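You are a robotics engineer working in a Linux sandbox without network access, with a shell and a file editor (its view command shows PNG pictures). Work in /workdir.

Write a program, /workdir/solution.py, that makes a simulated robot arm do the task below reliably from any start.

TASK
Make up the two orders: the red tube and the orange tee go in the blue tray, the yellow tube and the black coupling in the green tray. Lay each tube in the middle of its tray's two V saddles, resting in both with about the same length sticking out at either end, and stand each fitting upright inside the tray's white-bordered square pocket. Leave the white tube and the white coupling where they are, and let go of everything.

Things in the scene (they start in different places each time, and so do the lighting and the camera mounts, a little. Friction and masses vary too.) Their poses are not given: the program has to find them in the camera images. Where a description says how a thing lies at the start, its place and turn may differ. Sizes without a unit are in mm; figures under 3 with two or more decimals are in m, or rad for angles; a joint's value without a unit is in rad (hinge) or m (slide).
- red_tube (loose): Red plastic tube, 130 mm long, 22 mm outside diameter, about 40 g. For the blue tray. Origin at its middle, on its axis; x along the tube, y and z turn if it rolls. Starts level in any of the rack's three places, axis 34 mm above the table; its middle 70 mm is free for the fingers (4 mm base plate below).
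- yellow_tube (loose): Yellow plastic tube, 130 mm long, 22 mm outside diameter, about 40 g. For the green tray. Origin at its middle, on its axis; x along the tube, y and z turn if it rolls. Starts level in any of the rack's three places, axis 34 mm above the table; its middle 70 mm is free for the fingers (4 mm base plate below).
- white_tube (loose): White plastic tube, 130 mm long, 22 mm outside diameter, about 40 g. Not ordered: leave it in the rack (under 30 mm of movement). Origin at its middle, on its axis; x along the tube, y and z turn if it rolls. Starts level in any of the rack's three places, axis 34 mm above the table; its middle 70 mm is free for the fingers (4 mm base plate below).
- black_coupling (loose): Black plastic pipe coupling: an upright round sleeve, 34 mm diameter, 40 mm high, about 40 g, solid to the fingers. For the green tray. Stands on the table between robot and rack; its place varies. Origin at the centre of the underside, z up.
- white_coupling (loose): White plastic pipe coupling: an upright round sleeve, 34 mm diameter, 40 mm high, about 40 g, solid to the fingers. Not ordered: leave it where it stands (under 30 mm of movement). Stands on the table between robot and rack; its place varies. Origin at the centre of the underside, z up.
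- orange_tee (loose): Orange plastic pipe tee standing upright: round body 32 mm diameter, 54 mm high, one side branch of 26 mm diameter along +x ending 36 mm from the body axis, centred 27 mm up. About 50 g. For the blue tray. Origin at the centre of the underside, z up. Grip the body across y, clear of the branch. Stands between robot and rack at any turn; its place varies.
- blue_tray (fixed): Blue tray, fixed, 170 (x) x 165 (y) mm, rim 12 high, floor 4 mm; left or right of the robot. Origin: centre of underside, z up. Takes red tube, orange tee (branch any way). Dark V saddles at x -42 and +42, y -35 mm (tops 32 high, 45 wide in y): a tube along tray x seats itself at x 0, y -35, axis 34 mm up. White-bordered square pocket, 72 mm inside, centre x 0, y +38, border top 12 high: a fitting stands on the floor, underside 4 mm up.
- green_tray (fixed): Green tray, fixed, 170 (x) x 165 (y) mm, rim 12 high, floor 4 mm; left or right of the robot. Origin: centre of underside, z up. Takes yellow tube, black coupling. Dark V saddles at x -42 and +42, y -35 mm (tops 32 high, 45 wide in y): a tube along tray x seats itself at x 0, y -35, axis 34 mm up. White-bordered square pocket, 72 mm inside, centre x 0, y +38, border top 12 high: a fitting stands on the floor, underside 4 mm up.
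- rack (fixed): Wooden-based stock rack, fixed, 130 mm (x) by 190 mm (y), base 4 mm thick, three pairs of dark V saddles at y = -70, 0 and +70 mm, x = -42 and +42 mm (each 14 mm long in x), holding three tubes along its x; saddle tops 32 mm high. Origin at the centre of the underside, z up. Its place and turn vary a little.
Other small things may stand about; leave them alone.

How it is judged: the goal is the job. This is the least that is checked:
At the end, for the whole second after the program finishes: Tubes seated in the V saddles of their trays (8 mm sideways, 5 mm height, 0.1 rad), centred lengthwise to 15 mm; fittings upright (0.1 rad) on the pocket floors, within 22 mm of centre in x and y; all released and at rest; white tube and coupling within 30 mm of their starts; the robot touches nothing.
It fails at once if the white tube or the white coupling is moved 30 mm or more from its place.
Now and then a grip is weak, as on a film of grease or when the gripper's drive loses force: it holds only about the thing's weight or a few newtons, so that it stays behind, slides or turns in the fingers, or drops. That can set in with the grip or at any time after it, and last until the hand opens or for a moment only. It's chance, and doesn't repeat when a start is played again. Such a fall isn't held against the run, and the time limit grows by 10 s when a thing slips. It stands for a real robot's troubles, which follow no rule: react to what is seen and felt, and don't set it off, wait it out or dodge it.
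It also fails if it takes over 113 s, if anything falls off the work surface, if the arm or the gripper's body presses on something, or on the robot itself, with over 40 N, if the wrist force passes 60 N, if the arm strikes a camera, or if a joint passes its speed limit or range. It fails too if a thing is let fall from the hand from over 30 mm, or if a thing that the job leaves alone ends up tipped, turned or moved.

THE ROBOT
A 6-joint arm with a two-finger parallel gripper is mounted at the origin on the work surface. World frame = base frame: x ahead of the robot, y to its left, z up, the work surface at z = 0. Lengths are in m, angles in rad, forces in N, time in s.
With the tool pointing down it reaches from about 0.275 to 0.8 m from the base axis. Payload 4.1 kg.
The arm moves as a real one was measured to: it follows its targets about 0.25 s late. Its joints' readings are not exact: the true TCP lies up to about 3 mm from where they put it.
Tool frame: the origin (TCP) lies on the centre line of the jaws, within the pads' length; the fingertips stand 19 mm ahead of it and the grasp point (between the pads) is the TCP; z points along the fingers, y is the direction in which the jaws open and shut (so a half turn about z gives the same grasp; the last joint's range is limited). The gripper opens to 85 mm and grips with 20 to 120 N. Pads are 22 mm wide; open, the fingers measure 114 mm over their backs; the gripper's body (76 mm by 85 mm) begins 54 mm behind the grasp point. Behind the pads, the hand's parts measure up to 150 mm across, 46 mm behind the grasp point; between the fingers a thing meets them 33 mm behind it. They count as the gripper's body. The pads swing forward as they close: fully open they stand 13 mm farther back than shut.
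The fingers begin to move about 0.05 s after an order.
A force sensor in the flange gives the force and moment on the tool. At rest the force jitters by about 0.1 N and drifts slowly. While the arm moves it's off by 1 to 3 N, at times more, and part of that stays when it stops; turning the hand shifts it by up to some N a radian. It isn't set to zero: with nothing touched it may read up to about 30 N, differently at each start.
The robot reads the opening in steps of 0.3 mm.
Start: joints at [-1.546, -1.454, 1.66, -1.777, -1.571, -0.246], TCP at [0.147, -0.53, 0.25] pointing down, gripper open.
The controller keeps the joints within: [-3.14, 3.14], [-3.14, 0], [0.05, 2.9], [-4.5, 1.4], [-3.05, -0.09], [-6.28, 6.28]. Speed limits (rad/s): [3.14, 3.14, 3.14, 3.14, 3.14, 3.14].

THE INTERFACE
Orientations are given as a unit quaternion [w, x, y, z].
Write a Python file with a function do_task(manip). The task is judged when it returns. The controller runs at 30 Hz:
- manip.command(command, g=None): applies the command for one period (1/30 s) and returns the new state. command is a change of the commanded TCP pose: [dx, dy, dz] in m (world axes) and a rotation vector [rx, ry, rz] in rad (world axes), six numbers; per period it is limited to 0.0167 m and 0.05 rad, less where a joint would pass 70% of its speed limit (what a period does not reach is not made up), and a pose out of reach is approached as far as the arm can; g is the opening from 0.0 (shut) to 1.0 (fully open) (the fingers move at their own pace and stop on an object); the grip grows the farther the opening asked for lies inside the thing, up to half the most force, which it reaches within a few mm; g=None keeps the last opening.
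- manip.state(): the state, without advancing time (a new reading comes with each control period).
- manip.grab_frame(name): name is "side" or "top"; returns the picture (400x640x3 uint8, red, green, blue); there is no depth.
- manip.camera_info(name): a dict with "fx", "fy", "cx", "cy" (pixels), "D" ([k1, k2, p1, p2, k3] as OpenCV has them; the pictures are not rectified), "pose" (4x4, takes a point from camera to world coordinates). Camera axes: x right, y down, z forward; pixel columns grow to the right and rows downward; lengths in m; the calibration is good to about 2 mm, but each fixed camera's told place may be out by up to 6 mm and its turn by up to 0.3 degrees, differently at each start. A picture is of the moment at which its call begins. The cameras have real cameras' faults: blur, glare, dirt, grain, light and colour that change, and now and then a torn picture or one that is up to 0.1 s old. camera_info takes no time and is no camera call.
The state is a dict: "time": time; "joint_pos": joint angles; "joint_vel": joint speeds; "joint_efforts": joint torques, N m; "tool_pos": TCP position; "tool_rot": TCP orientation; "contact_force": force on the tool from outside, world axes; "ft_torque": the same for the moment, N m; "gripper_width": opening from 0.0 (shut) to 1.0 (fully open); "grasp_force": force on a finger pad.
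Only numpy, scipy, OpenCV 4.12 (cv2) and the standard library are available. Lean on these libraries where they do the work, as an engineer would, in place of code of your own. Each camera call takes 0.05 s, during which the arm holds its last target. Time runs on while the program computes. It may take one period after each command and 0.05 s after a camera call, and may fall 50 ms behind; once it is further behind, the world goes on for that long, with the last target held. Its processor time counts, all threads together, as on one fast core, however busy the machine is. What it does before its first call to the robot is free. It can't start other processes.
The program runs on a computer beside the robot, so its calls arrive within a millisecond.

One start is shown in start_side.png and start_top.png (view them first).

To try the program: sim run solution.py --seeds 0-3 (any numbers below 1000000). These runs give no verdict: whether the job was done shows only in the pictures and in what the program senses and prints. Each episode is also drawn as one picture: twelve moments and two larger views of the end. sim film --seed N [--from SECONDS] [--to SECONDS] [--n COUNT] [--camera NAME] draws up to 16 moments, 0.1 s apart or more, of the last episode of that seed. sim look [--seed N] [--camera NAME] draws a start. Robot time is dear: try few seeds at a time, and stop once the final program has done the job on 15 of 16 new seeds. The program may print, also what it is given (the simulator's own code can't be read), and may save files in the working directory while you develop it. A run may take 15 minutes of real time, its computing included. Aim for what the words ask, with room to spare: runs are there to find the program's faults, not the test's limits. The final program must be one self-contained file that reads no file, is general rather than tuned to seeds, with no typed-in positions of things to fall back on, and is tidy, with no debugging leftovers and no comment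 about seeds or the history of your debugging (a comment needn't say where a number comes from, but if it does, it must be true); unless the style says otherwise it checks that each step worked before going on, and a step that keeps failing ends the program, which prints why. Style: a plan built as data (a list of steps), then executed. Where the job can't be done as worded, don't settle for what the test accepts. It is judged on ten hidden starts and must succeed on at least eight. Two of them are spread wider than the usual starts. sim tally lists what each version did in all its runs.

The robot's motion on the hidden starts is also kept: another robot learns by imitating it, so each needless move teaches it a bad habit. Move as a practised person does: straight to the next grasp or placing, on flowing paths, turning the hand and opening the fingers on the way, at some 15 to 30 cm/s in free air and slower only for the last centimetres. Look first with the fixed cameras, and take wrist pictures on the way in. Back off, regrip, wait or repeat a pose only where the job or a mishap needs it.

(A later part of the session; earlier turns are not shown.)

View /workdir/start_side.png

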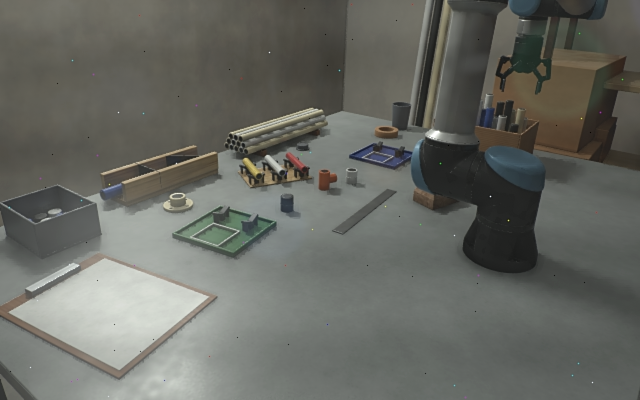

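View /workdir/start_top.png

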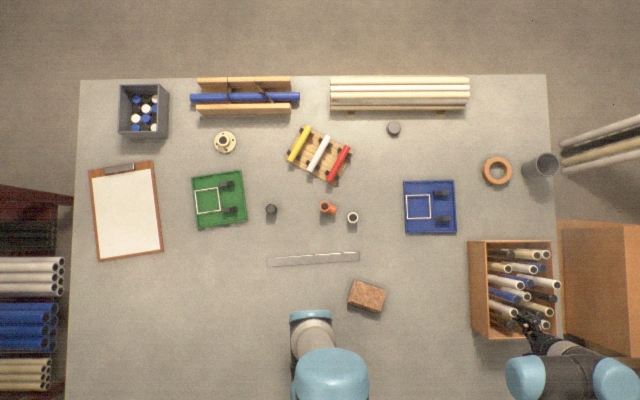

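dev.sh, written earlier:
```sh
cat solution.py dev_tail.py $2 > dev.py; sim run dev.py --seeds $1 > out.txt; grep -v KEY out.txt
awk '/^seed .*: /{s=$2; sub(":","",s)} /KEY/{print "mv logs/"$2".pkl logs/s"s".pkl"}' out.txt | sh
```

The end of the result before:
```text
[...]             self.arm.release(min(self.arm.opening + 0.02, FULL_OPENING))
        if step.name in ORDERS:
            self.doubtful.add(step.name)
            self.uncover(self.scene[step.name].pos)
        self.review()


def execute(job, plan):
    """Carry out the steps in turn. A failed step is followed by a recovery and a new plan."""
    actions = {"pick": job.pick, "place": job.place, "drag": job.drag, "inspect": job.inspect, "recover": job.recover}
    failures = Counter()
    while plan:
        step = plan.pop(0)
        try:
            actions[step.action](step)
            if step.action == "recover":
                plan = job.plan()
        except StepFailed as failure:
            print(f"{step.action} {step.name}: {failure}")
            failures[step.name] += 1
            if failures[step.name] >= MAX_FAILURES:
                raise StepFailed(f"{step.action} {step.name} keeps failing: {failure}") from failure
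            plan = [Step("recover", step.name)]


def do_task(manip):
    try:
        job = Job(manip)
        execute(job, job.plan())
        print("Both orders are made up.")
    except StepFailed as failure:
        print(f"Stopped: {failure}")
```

```bash
cd /workdir && wc -l solution.py && sed -n 1,520p solution.py
```

```bash
cd /workdir && sed -n 520,1000p solution.py
```

```bash
cd /workdir && sed -n 1000,1450p solution.py; cat ed.py; cat dev.sh
```

```text
1407 solution.py
"""Make up two orders of plumbing parts: a tube and a fitting for each of two trays.

Solid models of the things are fitted to both fixed cameras' pictures, a plan is
built as a list of steps, and each step is carried out and checked in turn.
Lengths are in m, angles in rad, forces in N and times in s.
"""
from collections import Counter
from dataclasses import dataclass, replace
from itertools import permutations, product

import cv2
import numpy as np
from scipy.ndimage import gaussian_filter1d
from scipy.optimize import least_squares
from scipy.spatial import ConvexHull, KDTree
from scipy.spatial.transform import Rotation

cv2.setNumThreads(1)

ORDERS = {"red_tube": "blue_tray", "orange_tee": "blue_tray",
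          "yellow_tube": "green_tray", "black_coupling": "green_tray"}

TUBE_RADIUS, TUBE_LENGTH = 0.011, 0.130
FLOOR = 0.004                               # tray floor and rack base
RIM = 0.012                                 # top of a tray's rim and pocket border
SEAT = np.array([0.0, -0.035, 0.034])       # a seated tube's middle, in its tray
POCKET = np.array([0.0, 0.038, FLOOR])      # middle of the pocket's floor
RACK_PLACES = (-0.070, 0.0, 0.070)
DIAMETER = {"tube": 0.022, "coupling": 0.034, "tee": 0.032}
HEIGHT = {"coupling": 0.040, "tee": 0.054}
CLEAR_HALF_WIDTH = 0.44                     # tall stores stand farther to the sides than this
X, Y, Z = np.eye(3)


class StepFailed(Exception):
    """A step did not have its intended result."""


def turn(yaw):
    return Rotation.from_rotvec(yaw * Z)


def heading(vector):
    return float(np.arctan2(vector[1], vector[0]))


def wrap(angle, period=2 * np.pi):
    return (angle + period / 2) % period - period / 2


# ---------------------------------------------------------------- solid models
# A model is a list of solids. A solid is a list of convex pieces in drawing
# order, each (label, corner points, outward normal if it is a one-sided face).

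def box(label, centre, size):
    return label, np.add(centre, np.array(list(product((-0.5, 0.5), repeat=3))) * size), None


def circle(centre, axis, radius):
    angles = np.linspace(0, 2 * np.pi, 16, endpoint=False)[:, None]
    return centre + radius * (np.cos(angles) * np.roll(axis, 1) + np.sin(angles) * np.roll(axis, 2))


def pipe(axis, start, end, radius):
    """A cylinder, on either end of which a bore may show."""
    pieces = [("body", np.vstack([circle(s * axis, axis, radius) for s in (start, end)]), None)]
    for s, normal in ((start, -axis), (end, axis)):
        pieces += [("rim", circle(s * axis, axis, radius), normal),
                   ("bore", circle(s * axis, axis, 0.72 * radius), normal)]
    return pieces


def saddles(y):
    solids = []
    for x in (-0.042, 0.042):
        halves = [[(x + dx, y + side * dy, z) for dx in (-0.007, 0.007)
                   for dy, z in ((0, FLOOR), (0, 0.020), (0.021, 0.032), (0.021, FLOOR))]
                  for side in (-1, 1)]
        solids.append([("saddle", np.array(half), None) for half in halves])
    return solids


def tray_model():
    plate = [box("body", (0, 0, 0.006), (0.170, 0.165, 0.012))]
    for side in (-0.038, 0.038):
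        plate += [box("border", (side, POCKET[1], 0.008), (0.004, 0.080, 0.008)),
                  box("border", (0, POCKET[1] + side, 0.008), (0.080, 0.004, 0.008))]
    plate.append(box("body", (0, 0.0805, 0.006), (0.170, 0.004, 0.012)))
    return [plate] + saddles(SEAT[1])


def tee_model():
    body, branch = pipe(Z, -0.027, 0.027, 0.016), pipe(X, 0.0, 0.036, 0.013)
    return [branch[:1] + body + branch[3:]]


# Loose things are modelled about their middle, fixed ones about their underside.
MODELS = {
    "tube": [pipe(X, -TUBE_LENGTH / 2, TUBE_LENGTH / 2, TUBE_RADIUS)],
    "coupling": [pipe(Z, -0.020, 0.020, 0.017)],
    "tee": tee_model(),
    "lump": [[("body", np.vstack([circle(0, axis, 0.022) for axis in (X, Y, Z)]), None)]],  # a fitting, any way up
    "tray": tray_model(),
    "rack": [[box("body", (0, 0, FLOOR / 2), (0.130, 0.190, FLOOR))]]
            + [solid for y in RACK_PLACES for solid in saddles(y)],
}


@dataclass
class Thing:
    name: str
    pos: np.ndarray
    rot: Rotation
    shadow: np.ndarray = None               # where a point's shadow falls, per unit of its height

    @property
    def kind(self):
        return self.name.split("_")[-1]

    @property
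    def colour(self):
        return self.name.split("_")[0]

    @property
    def yaw(self):
        return heading(self.rot.apply(X))

    @property
    def axis(self):
        return self.rot.apply(X if self.kind == "tube" else Z)

    def to_world(self, points):
        return self.pos + self.rot.apply(points)

    def to_local(self, points):
        return self.rot.apply(points - self.pos, inverse=True)

    def moved(self, twist):
        return replace(self, pos=self.pos + twist[:3], rot=Rotation.from_rotvec(twist[3:]) * self.rot)


# --------------------------------------------------------------------- cameras

PICTURE_SHAPE = (400, 640)
CELL = 0.003                                # grid of the bird's-eye maps
GRID = np.stack(np.meshgrid(np.arange(0.15, 0.86, CELL), np.arange(-0.62, 0.62, CELL),
                            indexing="ij"), axis=-1)
IN_REACH = np.abs(np.linalg.norm(GRID, axis=-1) - 0.535) < 0.285
# Colour: hue and its tolerance in degrees, and the chroma that counts as fully coloured.
HUES = {"red": (358, 13, 0.30), "orange": (20, 11, 0.30), "yellow": (54, 15, 0.20),
        "green": (128, 40, 0.10), "blue": (228, 25, 0.16)}


class Camera:
    def __init__(self, info):
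        self.matrix = np.array([[info["fx"], 0, info["cx"]], [0, info["fy"], info["cy"]], [0, 0, 1]])
        self.distortion = np.array(info["D"], float)
        self.told_pose = np.array(info["pose"], float)
        self.correct(np.zeros(6))

    def correct(self, twist):
        """Take the mount to be shifted and turned by twist from its told pose."""
        self.pos = self.told_pose[:3, 3] + twist[:3]
        inverse = (Rotation.from_rotvec(twist[3:]) * Rotation.from_matrix(self.told_pose[:3, :3])).inv()
        self.rvec, self.tvec = inverse.as_rotvec(), -inverse.apply(self.pos)

    def project(self, points):
        points = np.ascontiguousarray(points, float)
        pixels = cv2.projectPoints(points.reshape(-1, 3), self.rvec, self.tvec, self.matrix, self.distortion)[0]
        return pixels.reshape(points.shape[:-1] + (2,))

    def birds_eye(self, image, height):
        """Resample a picture on GRID, in the level plane at the given height."""
        rot = cv2.Rodrigues(self.rvec)[0]
        cell_to_ray = np.column_stack([CELL * rot[:, 1], CELL * rot[:, 0],
                                       rot @ [*GRID[0, 0], height] + self.tvec])
        maps = cv2.initUndistortRectifyMap(self.matrix, self.distortion, np.linalg.inv(cell_to_ray),
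                                           np.eye(3), GRID.shape[1::-1], cv2.CV_32FC1)
        return cv2.remap(image, *maps, cv2.INTER_LINEAR)


def arm_mask(camera, tcp):
    """The pixels that the arm hides when its tool points down at tcp."""
    upper_arm, forearm, wrist_offset, wrist_length, tool_length = 0.425, 0.392, 0.133, 0.100, 0.254
    ahead, left = turn(heading(tcp) - np.arcsin(wrist_offset / np.hypot(*tcp[:2]))).apply([X, Y])
    shoulder, wrist3 = 0.1625 * Z, tcp + tool_length * Z
    wrist2 = wrist3 - wrist_length * ahead
    wrist1 = wrist2 - wrist_offset * left
    span = np.linalg.norm(wrist1 - shoulder)
    rise = (np.arcsin((wrist1 - shoulder)[2] / span)
            + np.arccos(min(1, (upper_arm ** 2 + span ** 2 - forearm ** 2) / (2 * upper_arm * span))))
    elbow = shoulder + upper_arm * (np.cos(rise) * ahead + np.sin(rise) * Z)
    links = [(tcp + 0.02 * Z, wrist3 + 0.03 * Z, 0.050), (tcp + 0.05 * Z, tcp + 0.07 * Z, 0.068),
             (wrist3, wrist2 - 0.03 * ahead, 0.050), (wrist2, wrist1 - 0.03 * left, 0.050),
             (wrist1, elbow, 0.050), (elbow - 0.02 * left, elbow + 0.16 * left, 0.075),
             (elbow + 0.138 * left, shoulder + 0.138 * left, 0.062),
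             (shoulder, shoulder + 0.16 * left, 0.078), (0 * Z, shoulder, 0.080)]
    mask = np.zeros(PICTURE_SHAPE, np.uint8)
    for start, end, radius in links:
        centres = np.linspace(start, end, 14)
        depths = (centres - camera.pos) @ camera.told_pose[:3, 2]
        for (u, v), depth in zip(camera.project(centres), depths):
            cv2.circle(mask, (round(u), round(v)), round(camera.matrix[0, 0] * radius / depth), 1, -1)
    return mask


class View:
    """One camera's picture, cleaned and balanced so that the table is grey."""

    def __init__(self, camera, frames, tcp, earlier=None):
        self.camera, self.earlier = camera, earlier
        self.unhidden = 1 - arm_mask(camera, tcp)
        self.bare = None                    # where no loose thing or arm shows; set by the survey
        balanced = []
        for frame in frames:
            table = np.median(camera.birds_eye(frame, 0.0)[::4, ::4][IN_REACH[::4, ::4]], axis=0)
            balanced.append(cv2.transform(frame.astype(np.float32), np.diag(1 / np.maximum(table, 1))))
        a, b, c = balanced                  # the median of three drops a torn picture
        self.rgb = np.maximum(np.minimum(a, b), np.minimum(np.maximum(a, b), c))
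        self.hue, self.saturation, self.value = cv2.split(
            cv2.cvtColor(cv2.GaussianBlur(self.rgb, (0, 0), 0.7), cv2.COLOR_RGB2HSV))
        self.chroma = self.saturation * self.value
        coarse = cv2.medianBlur(cv2.convertScaleAbs(self.value[::2, ::2], alpha=100), 21)
        self.shade = self.value / np.maximum(cv2.resize(coarse, self.value.shape[::-1]), 5) * 100

    def likeness(self, colour):
        """How much each pixel looks like the colour, from 0 to 1."""
        if colour in HUES:
            hue, tolerance, full = HUES[colour]
            off = np.abs(self.hue - hue)
            off = np.minimum(off, 360 - off) / tolerance
            return np.clip(2.5 - 2 * off, 0, 1) * np.clip(1.5 * self.chroma / full - 0.5, 0, 1)
        dark = np.clip(1 - self.shade, 0, 1)
        if self.earlier is not None:        # on a tray, black shows mainly as colour gone missing
            dark = np.maximum(dark, np.clip(self.earlier.saturation - 2 * self.saturation, 0, 0.5))
        return dark * np.clip(2 - self.chroma / 0.12, 0, 1)


# --------------------------------------------------------------- model fitting

# Brightness counts less than colour, which glare and shade disturb less.
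FEATURES = np.array([[0.2, 0.2, 0.2], [1, -1, 0], [0, 1, -1]]).T
EDGE_BLUR = 0.75                            # pixels
# Degrees of freedom, as indices into (x, y, z, turn about x, about y, about z).
SLIDE, PLANAR, SHIFT, LEVEL, FREE = (0, 1), (0, 1, 5), (0, 1, 2), (0, 1, 2, 5), (0, 1, 2, 3, 4, 5)


def hull(pixels):
    return pixels[cv2.convexHull(pixels.astype(np.float32), returnPoints=False)[:, 0]]


def outlines(camera, thing, solid):
    """The labelled polygons as which a solid of the thing appears."""
    eye = thing.to_local(camera.pos)
    pieces = [piece for piece in solid if piece[2] is None or (eye - piece[1][0]) @ piece[2] > 0]
    pixels = camera.project(thing.to_world(np.vstack([piece[1] for piece in pieces])))
    ends = np.cumsum([len(piece[1]) for piece in pieces])
    return [((thing.name, piece[0]), hull(own)) for piece, own in zip(pieces, np.split(pixels, ends))]


def shadows(camera, thing):
    """The labelled polygons as which the thing's shadow appears, if the light is known."""
    if thing.shadow is None:
        return []
    bodies = [thing.to_world(corners) for label, corners, _ in MODELS[thing.kind][0] if label == "body"]
    return [("shadow", hull(camera.project(body + body[:, 2:] * (thing.shadow - Z)))) for body in bodies]


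def silhouette(view, things, margin=0):
    mask = np.zeros(view.value.shape, np.uint8)
    for thing in things:
        for solid in MODELS[thing.kind]:
            for _, polygon in outlines(view.camera, thing, solid):
                cv2.fillConvexPoly(mask, np.round(polygon * 16).astype(np.int32), 1, shift=4)
    return cv2.dilate(mask, cv2.getStructuringElement(cv2.MORPH_ELLIPSE, (2 * margin + 1,) * 2))


def exposure(view, thing):
    """The share of a thing that the arm does not hide."""
    return cv2.mean(view.unhidden, silhouette(view, [thing]))[0]


def paint(layers, polygons, pixels):
    """Lay soft-edged polygons over layers, a dict of each label's share of each pixel."""
    for label, polygon in polygons:
        edges = np.roll(polygon, -1, axis=0) - polygon
        normals = edges[:, ::-1] * (1, -1) / (np.hypot(*edges.T)[:, None] + 1e-9)
        outside = (normals @ pixels - (normals * polygon).sum(axis=1)[:, None]).max(axis=0)
        clear = 0.5 + 0.5 * np.tanh(outside / EDGE_BLUR)
        layers = {key: share * clear for key, share in layers.items()}
        layers[label] = layers.get(label, 0) + 1 - clear
    return layers


class Patch:
    """The pixels around some poses of one thing, and what else is known to show in them."""

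    def __init__(self, view, poses, scene, margin=3):
        self.camera, thing = view.camera, poses[0]
        found = cv2.findNonZero(silhouette(view, poses, margin) * view.unhidden)
        spots = np.zeros((1, 2), int) if found is None else found[:, 0]
        self.pixels = np.ascontiguousarray(spots.T, float)
        self.features = view.rgb[spots[:, 1], spots[:, 0]] @ FEATURES
        behind, before = [], []
        for other in scene:
            for index, solid in enumerate(MODELS[other.kind] if other.name != thing.name else []):
                polygons = [(label, p) for label, p in outlines(self.camera, other, solid)
                            if (p.max(axis=0) > spots.min(axis=0)).all() and (p.min(axis=0) < spots.max(axis=0)).all()]
                depth = self.depth(other, index)
                (behind if depth >= self.depth(thing, 0) else before).append((depth, polygons))
        ones = np.ones(len(spots))
        u, v = (spots - spots.mean(axis=0)).T / 10
        layers = {"table": ones, "u": u, "v": v}
        polygons = [p for _, ps in sorted(behind, key=lambda item: -item[0]) for p in ps]
        self.known_ground = view.earlier is not None
        if self.known_ground:               # the first picture shows the fixed things better than their models
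            bare = view.earlier.bare[spots[:, 1], spots[:, 0]]
            layers = paint(layers, [p for p in polygons if p[0][0].endswith(("tray", "rack"))], self.pixels)
            layers.update(enumerate((view.earlier.rgb[spots[:, 1], spots[:, 0]] @ FEATURES).T * bare), bare=bare)
            polygons = [p for p in polygons if not p[0][0].endswith(("tray", "rack"))]
        self.backdrop = paint(layers, polygons, self.pixels)
        self.visible = paint({"open": ones}, [p for _, ps in before for p in ps], self.pixels)["open"]

    def depth(self, thing, index):
        """Drawing order: plates lie under everything and tubes lie over their saddles."""
        if index == 0 and thing.kind in ("tray", "rack"):
            return np.inf
        middle = thing.to_world(MODELS[thing.kind][index][0][1].mean(axis=0))
        return np.linalg.norm(middle - self.camera.pos) - (0.045 if thing.kind == "tube" else 0)

    def residual(self, thing):
        """What the model leaves unexplained when each of its labels takes its best colour."""
        layers = self.backdrop
        if thing is not None:
            shade = shadows(self.camera, thing)
            if self.known_ground:
                light = 0.8 + 0.2 * paint({"lit": 1}, shade, self.pixels)["lit"]
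                layers, shade = {label: share * light for label, share in layers.items()}, []
            layers = paint(layers, shade + [polygon for solid in MODELS[thing.kind]
                                            for polygon in outlines(self.camera, thing, solid)], self.pixels)
        shares = np.array(list(layers.values())) * self.visible
        seen = self.features * self.visible[:, None]
        normal = shares @ shares.T + 1e-3 * np.eye(len(shares))
        colours = np.linalg.solve(normal, shares @ seen)
        if self.known_ground and thing is not None and thing.colour == "black":
            # Black has no tint, so no part of the model may stand in for a tray.
            grey = [isinstance(label, tuple) and label[0] == thing.name for label in layers]
            colours[:, 1:] = np.linalg.solve(normal + 200 * np.diag(grey), shares @ seen[:, 1:])
        error = shares.T @ colours - seen
        return (error / (1 + (error ** 2).sum(axis=1, keepdims=True) / 0.15 ** 2) ** 0.25).ravel()

    def cost(self, thing):
        return np.sum(self.residual(thing) ** 2) + 0.02

    def explained(self, thing):
        """The share of the patch's unexplained detail that the thing accounts for."""
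        return max(0.0, 1 - self.cost(thing) / self.cost(None))


def fit(views, thing, scene, freedoms, margin=3):
    """Refine a pose, in the given degrees of freedom, to explain the views best."""
    patches = [Patch(view, [thing], scene, margin) for view in views]
    basis = np.diag([0.003] * 3 + [0.1] * 3)[list(freedoms)]
    noises = [np.sqrt(patch.cost(thing) / len(patch.features)) for patch in patches]

    def residual(x):
        moved = thing.moved(x @ basis)
        return np.concatenate([patch.residual(moved) / noise for patch, noise in zip(patches, noises)] + [0.2 * x])

    return thing.moved(least_squares(residual, np.zeros(len(basis)), ftol=1e-3, max_nfev=12).x @ basis)


def likeliest(views, poses, scene, margin=3):
    """Of several poses of one thing, the one that explains the views best."""
    patches = [Patch(view, poses, scene, margin) for view in views]
    return min(poses, key=lambda pose: np.prod([patch.cost(pose) for patch in patches]))


# -------------------------------------------------------------- finding things

def peaks(score, count, spacing=0.03):
    """Grid cells of the highest separate maxima of a bird's-eye map."""
    score = np.where(IN_REACH, score, -9).astype(np.float32)
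    cells = []
    for _ in range(count):
        column, row = cv2.minMaxLoc(score)[3]
        cells.append((row, column))
        cv2.circle(score, (column, row), round(spacing / CELL), -9, -1)
    return cells


def footprint_filter(kind, rot):
    """A kernel giving the mean inside a thing's footprint less the mean just around it."""
    pieces = [rot.apply(corners)[:, 1::-1] / CELL for label, corners, _ in MODELS[kind][0] if label == "body"]
    half = int(max(np.abs(piece).max() for piece in pieces)) + 5
    inside = np.zeros((2 * half + 1,) * 2, np.uint8)
    for piece in pieces:
        cv2.fillConvexPoly(inside, cv2.convexHull(np.round((piece + half) * 16).astype(np.int32)), 1, shift=4)
    around = cv2.dilate(inside, np.ones((7, 7), np.uint8)) - inside
    return (inside / inside.sum() - around / around.sum()).astype(np.float32)


def standing_out(side, colour, height):
    """For each cell of GRID, how much a fitting-sized blob there stands out in the side view."""
    likeness = side.likeness(colour) ** 2 * side.unhidden
    distance = np.linalg.norm(GRID - side.camera.pos[:2], axis=-1)
    size = side.camera.matrix[0, 0] * DIAMETER["coupling"] / np.hypot(distance, side.camera.pos[2])
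    score = 0
    for width in range(7, 24, 4):
        blob = 1.3 * cv2.blur(likeness, (width, width + 2)) - cv2.blur(likeness, (2 * width + 1,) * 2)
        score = score + side.camera.birds_eye(blob, height) * np.maximum(1 - np.abs(size - width) / 4, 0)
    return np.maximum(score, 0) + 0.05


def search(top, name, height, yaws, count=1, weight=1.0):
    """The best matches, from above, of a thing's colour and footprint, as (score, thing)."""
    colour, kind = name.split("_")
    ground = top.camera.birds_eye(top.likeness(colour) * top.unhidden, height)
    rots = [turn(yaw) for yaw in yaws]
    scores = np.array([cv2.filter2D(ground, -1, footprint_filter(kind, rot)) for rot in rots])
    best = scores.max(axis=0) * weight
    return [(best[cell], Thing(name, np.array([*GRID[cell], height]), rots[scores[:, cell[0], cell[1]].argmax()]))
            for cell in peaks(best, count)]


def covered(thing, half_size):
    """The cells of GRID within a rectangle about a thing."""
    local = (GRID - thing.pos[:2]) @ turn(thing.yaw).as_matrix()[:2, :2]
    return (np.abs(local[..., 0]) < half_size[0]) & (np.abs(local[..., 1]) < half_size[1])


def require(score, least, name):
    if score < least:
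        raise StepFailed(f"cannot see the {name} (match {score:.2f})")


def find_tray(top, name):
    (score, tray), = search(top, name, 0.010, np.arange(0, np.pi / 2, np.pi / 18))
    require(score, 0.15, name)
    turns = [tray.moved(np.array([0, 0, -0.010, 0, 0, k * np.pi / 2])) for k in range(4)]
    return fit([top], likeliest([top], turns, []), [], PLANAR)


def find_stock(top):
    """The rack and its three tubes."""
    tubes, yaws, near = [], np.arange(-np.pi / 2, np.pi / 2, np.pi / 18), np.abs(GRID[..., 1]) < CLEAR_HALF_WIDTH
    for name in ("red_tube", "yellow_tube"):
        (score, tube), = search(top, name, SEAT[2], yaws, weight=near)
        require(score, 0.08, name)
        tubes.append(fit([top], tube, [], PLANAR))
        yaws, near = [tubes[0].yaw], covered(tubes[0], (0.03, 0.15))
    red, yellow = tubes
    rot = turn(red.yaw + wrap(yellow.yaw - red.yaw, np.pi) / 2)
    middle, across = (red.pos + yellow.pos) / 2, rot.apply(Y) * RACK_PLACES[2]
    if np.linalg.norm(red.pos - yellow.pos) > 1.5 * RACK_PLACES[2]:
        layouts = [(middle, middle)]
    else:
        layouts = [(middle + 0.5 * side * across, middle + 1.5 * side * across) for side in (-1, 1)]
    layouts = [(Thing("rack", centre * (1, 1, 0), rot), Thing("white_tube", spare, rot)) for centre, spare in layouts]
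    wood = top.rgb[..., 0] - top.rgb[..., 2]
    rack, white = max(layouts, key=lambda layout: cv2.mean(wood, silhouette(top, layout[:1]))[0])
    rack = fit([top], rack, [red, yellow, white], PLANAR)
    return [rack] + [fit([top], tube, [rack], PLANAR) for tube in (red, yellow, white)]


def align_side(side, things):
    """Turn the side camera so that the things, as found from above, fall on their colours."""
    reach, total = 12, 0
    for thing in things:
        mask = silhouette(side, [thing])
        u, v, width, height = cv2.boundingRect(mask)
        if width:
            area = np.pad(side.likeness(thing.colour), reach)[v:v + height + 2 * reach, u:u + width + 2 * reach]
            shape = mask[v:v + height, u:u + width].astype(np.float32)
            total = total + cv2.matchTemplate(area, shape / shape.sum(), cv2.TM_CCORR)
    du, dv = (np.array(cv2.minMaxLoc(total)[3]) - reach) / side.camera.matrix[0, 0]
    side.camera.correct(np.r_[0, 0, 0, side.camera.told_pose[:3, :3] @ (dv, -du, 0)])


def find_white_coupling(top, allowed):
    """It shows from above as a dark bore in a ring that is brighter than the table around."""
    ground = top.camera.birds_eye(top.value - top.chroma, HEIGHT["coupling"])
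    radius = np.hypot(*np.mgrid[-12:13, -12:13]) * CELL

    def mean(inner, outer):
        ring = ((radius >= inner) & (radius < outer)).astype(np.float32)
        return cv2.filter2D(ground, -1, ring / ring.sum())

    bore, rim, around = mean(0, 0.009), mean(0.013, 0.017), mean(0.022, 0.034)
    table = top.camera.birds_eye(top.value / np.maximum(top.shade, 1e-3), HEIGHT["coupling"])
    tint = cv2.blur(top.camera.birds_eye(top.chroma, HEIGHT["coupling"]), (15, 15))
    score = (rim - bore + rim - around) / np.maximum(table, 0.3) - 2 * tint
    cell, = peaks(score * allowed, 1)
    require(score[cell], 0.1, "white_coupling")
    return Thing("white_coupling", np.array([*GRID[cell], HEIGHT["coupling"] / 2]), turn(0))


def find_light(top, fittings, scene):
    """The way shadows fall, judged from those of standing fittings."""
    options = [turn(k * np.pi / 10).apply(length * X) for k in range(20) for length in (0.3, 0.75)]
    costs = 0
    for fitting in fittings:
        patch = Patch(top, [fitting], scene, margin=7)
        costs += np.array([patch.cost(replace(fitting, shadow=shadow)) for shadow in options])
    return options[np.argmin(costs)]


def spun(tee):
    """A tee in twelve turns about the middle of its footprint."""
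    middle = tee.to_world(0.010 * X)
    rots = [turn(k * np.pi / 6) * tee.rot for k in range(12)]
    return [replace(tee, pos=middle - rot.apply(0.010 * X), rot=rot) for rot in rots]


def along_sight(thing, camera):
    """A thing at a row of places nearer to and farther from a camera."""
    away = turn(heading(thing.pos - camera.pos)).apply(X)
    return [replace(thing, pos=thing.pos + step * away) for step in np.arange(-0.020, 0.036, 0.004)]
```

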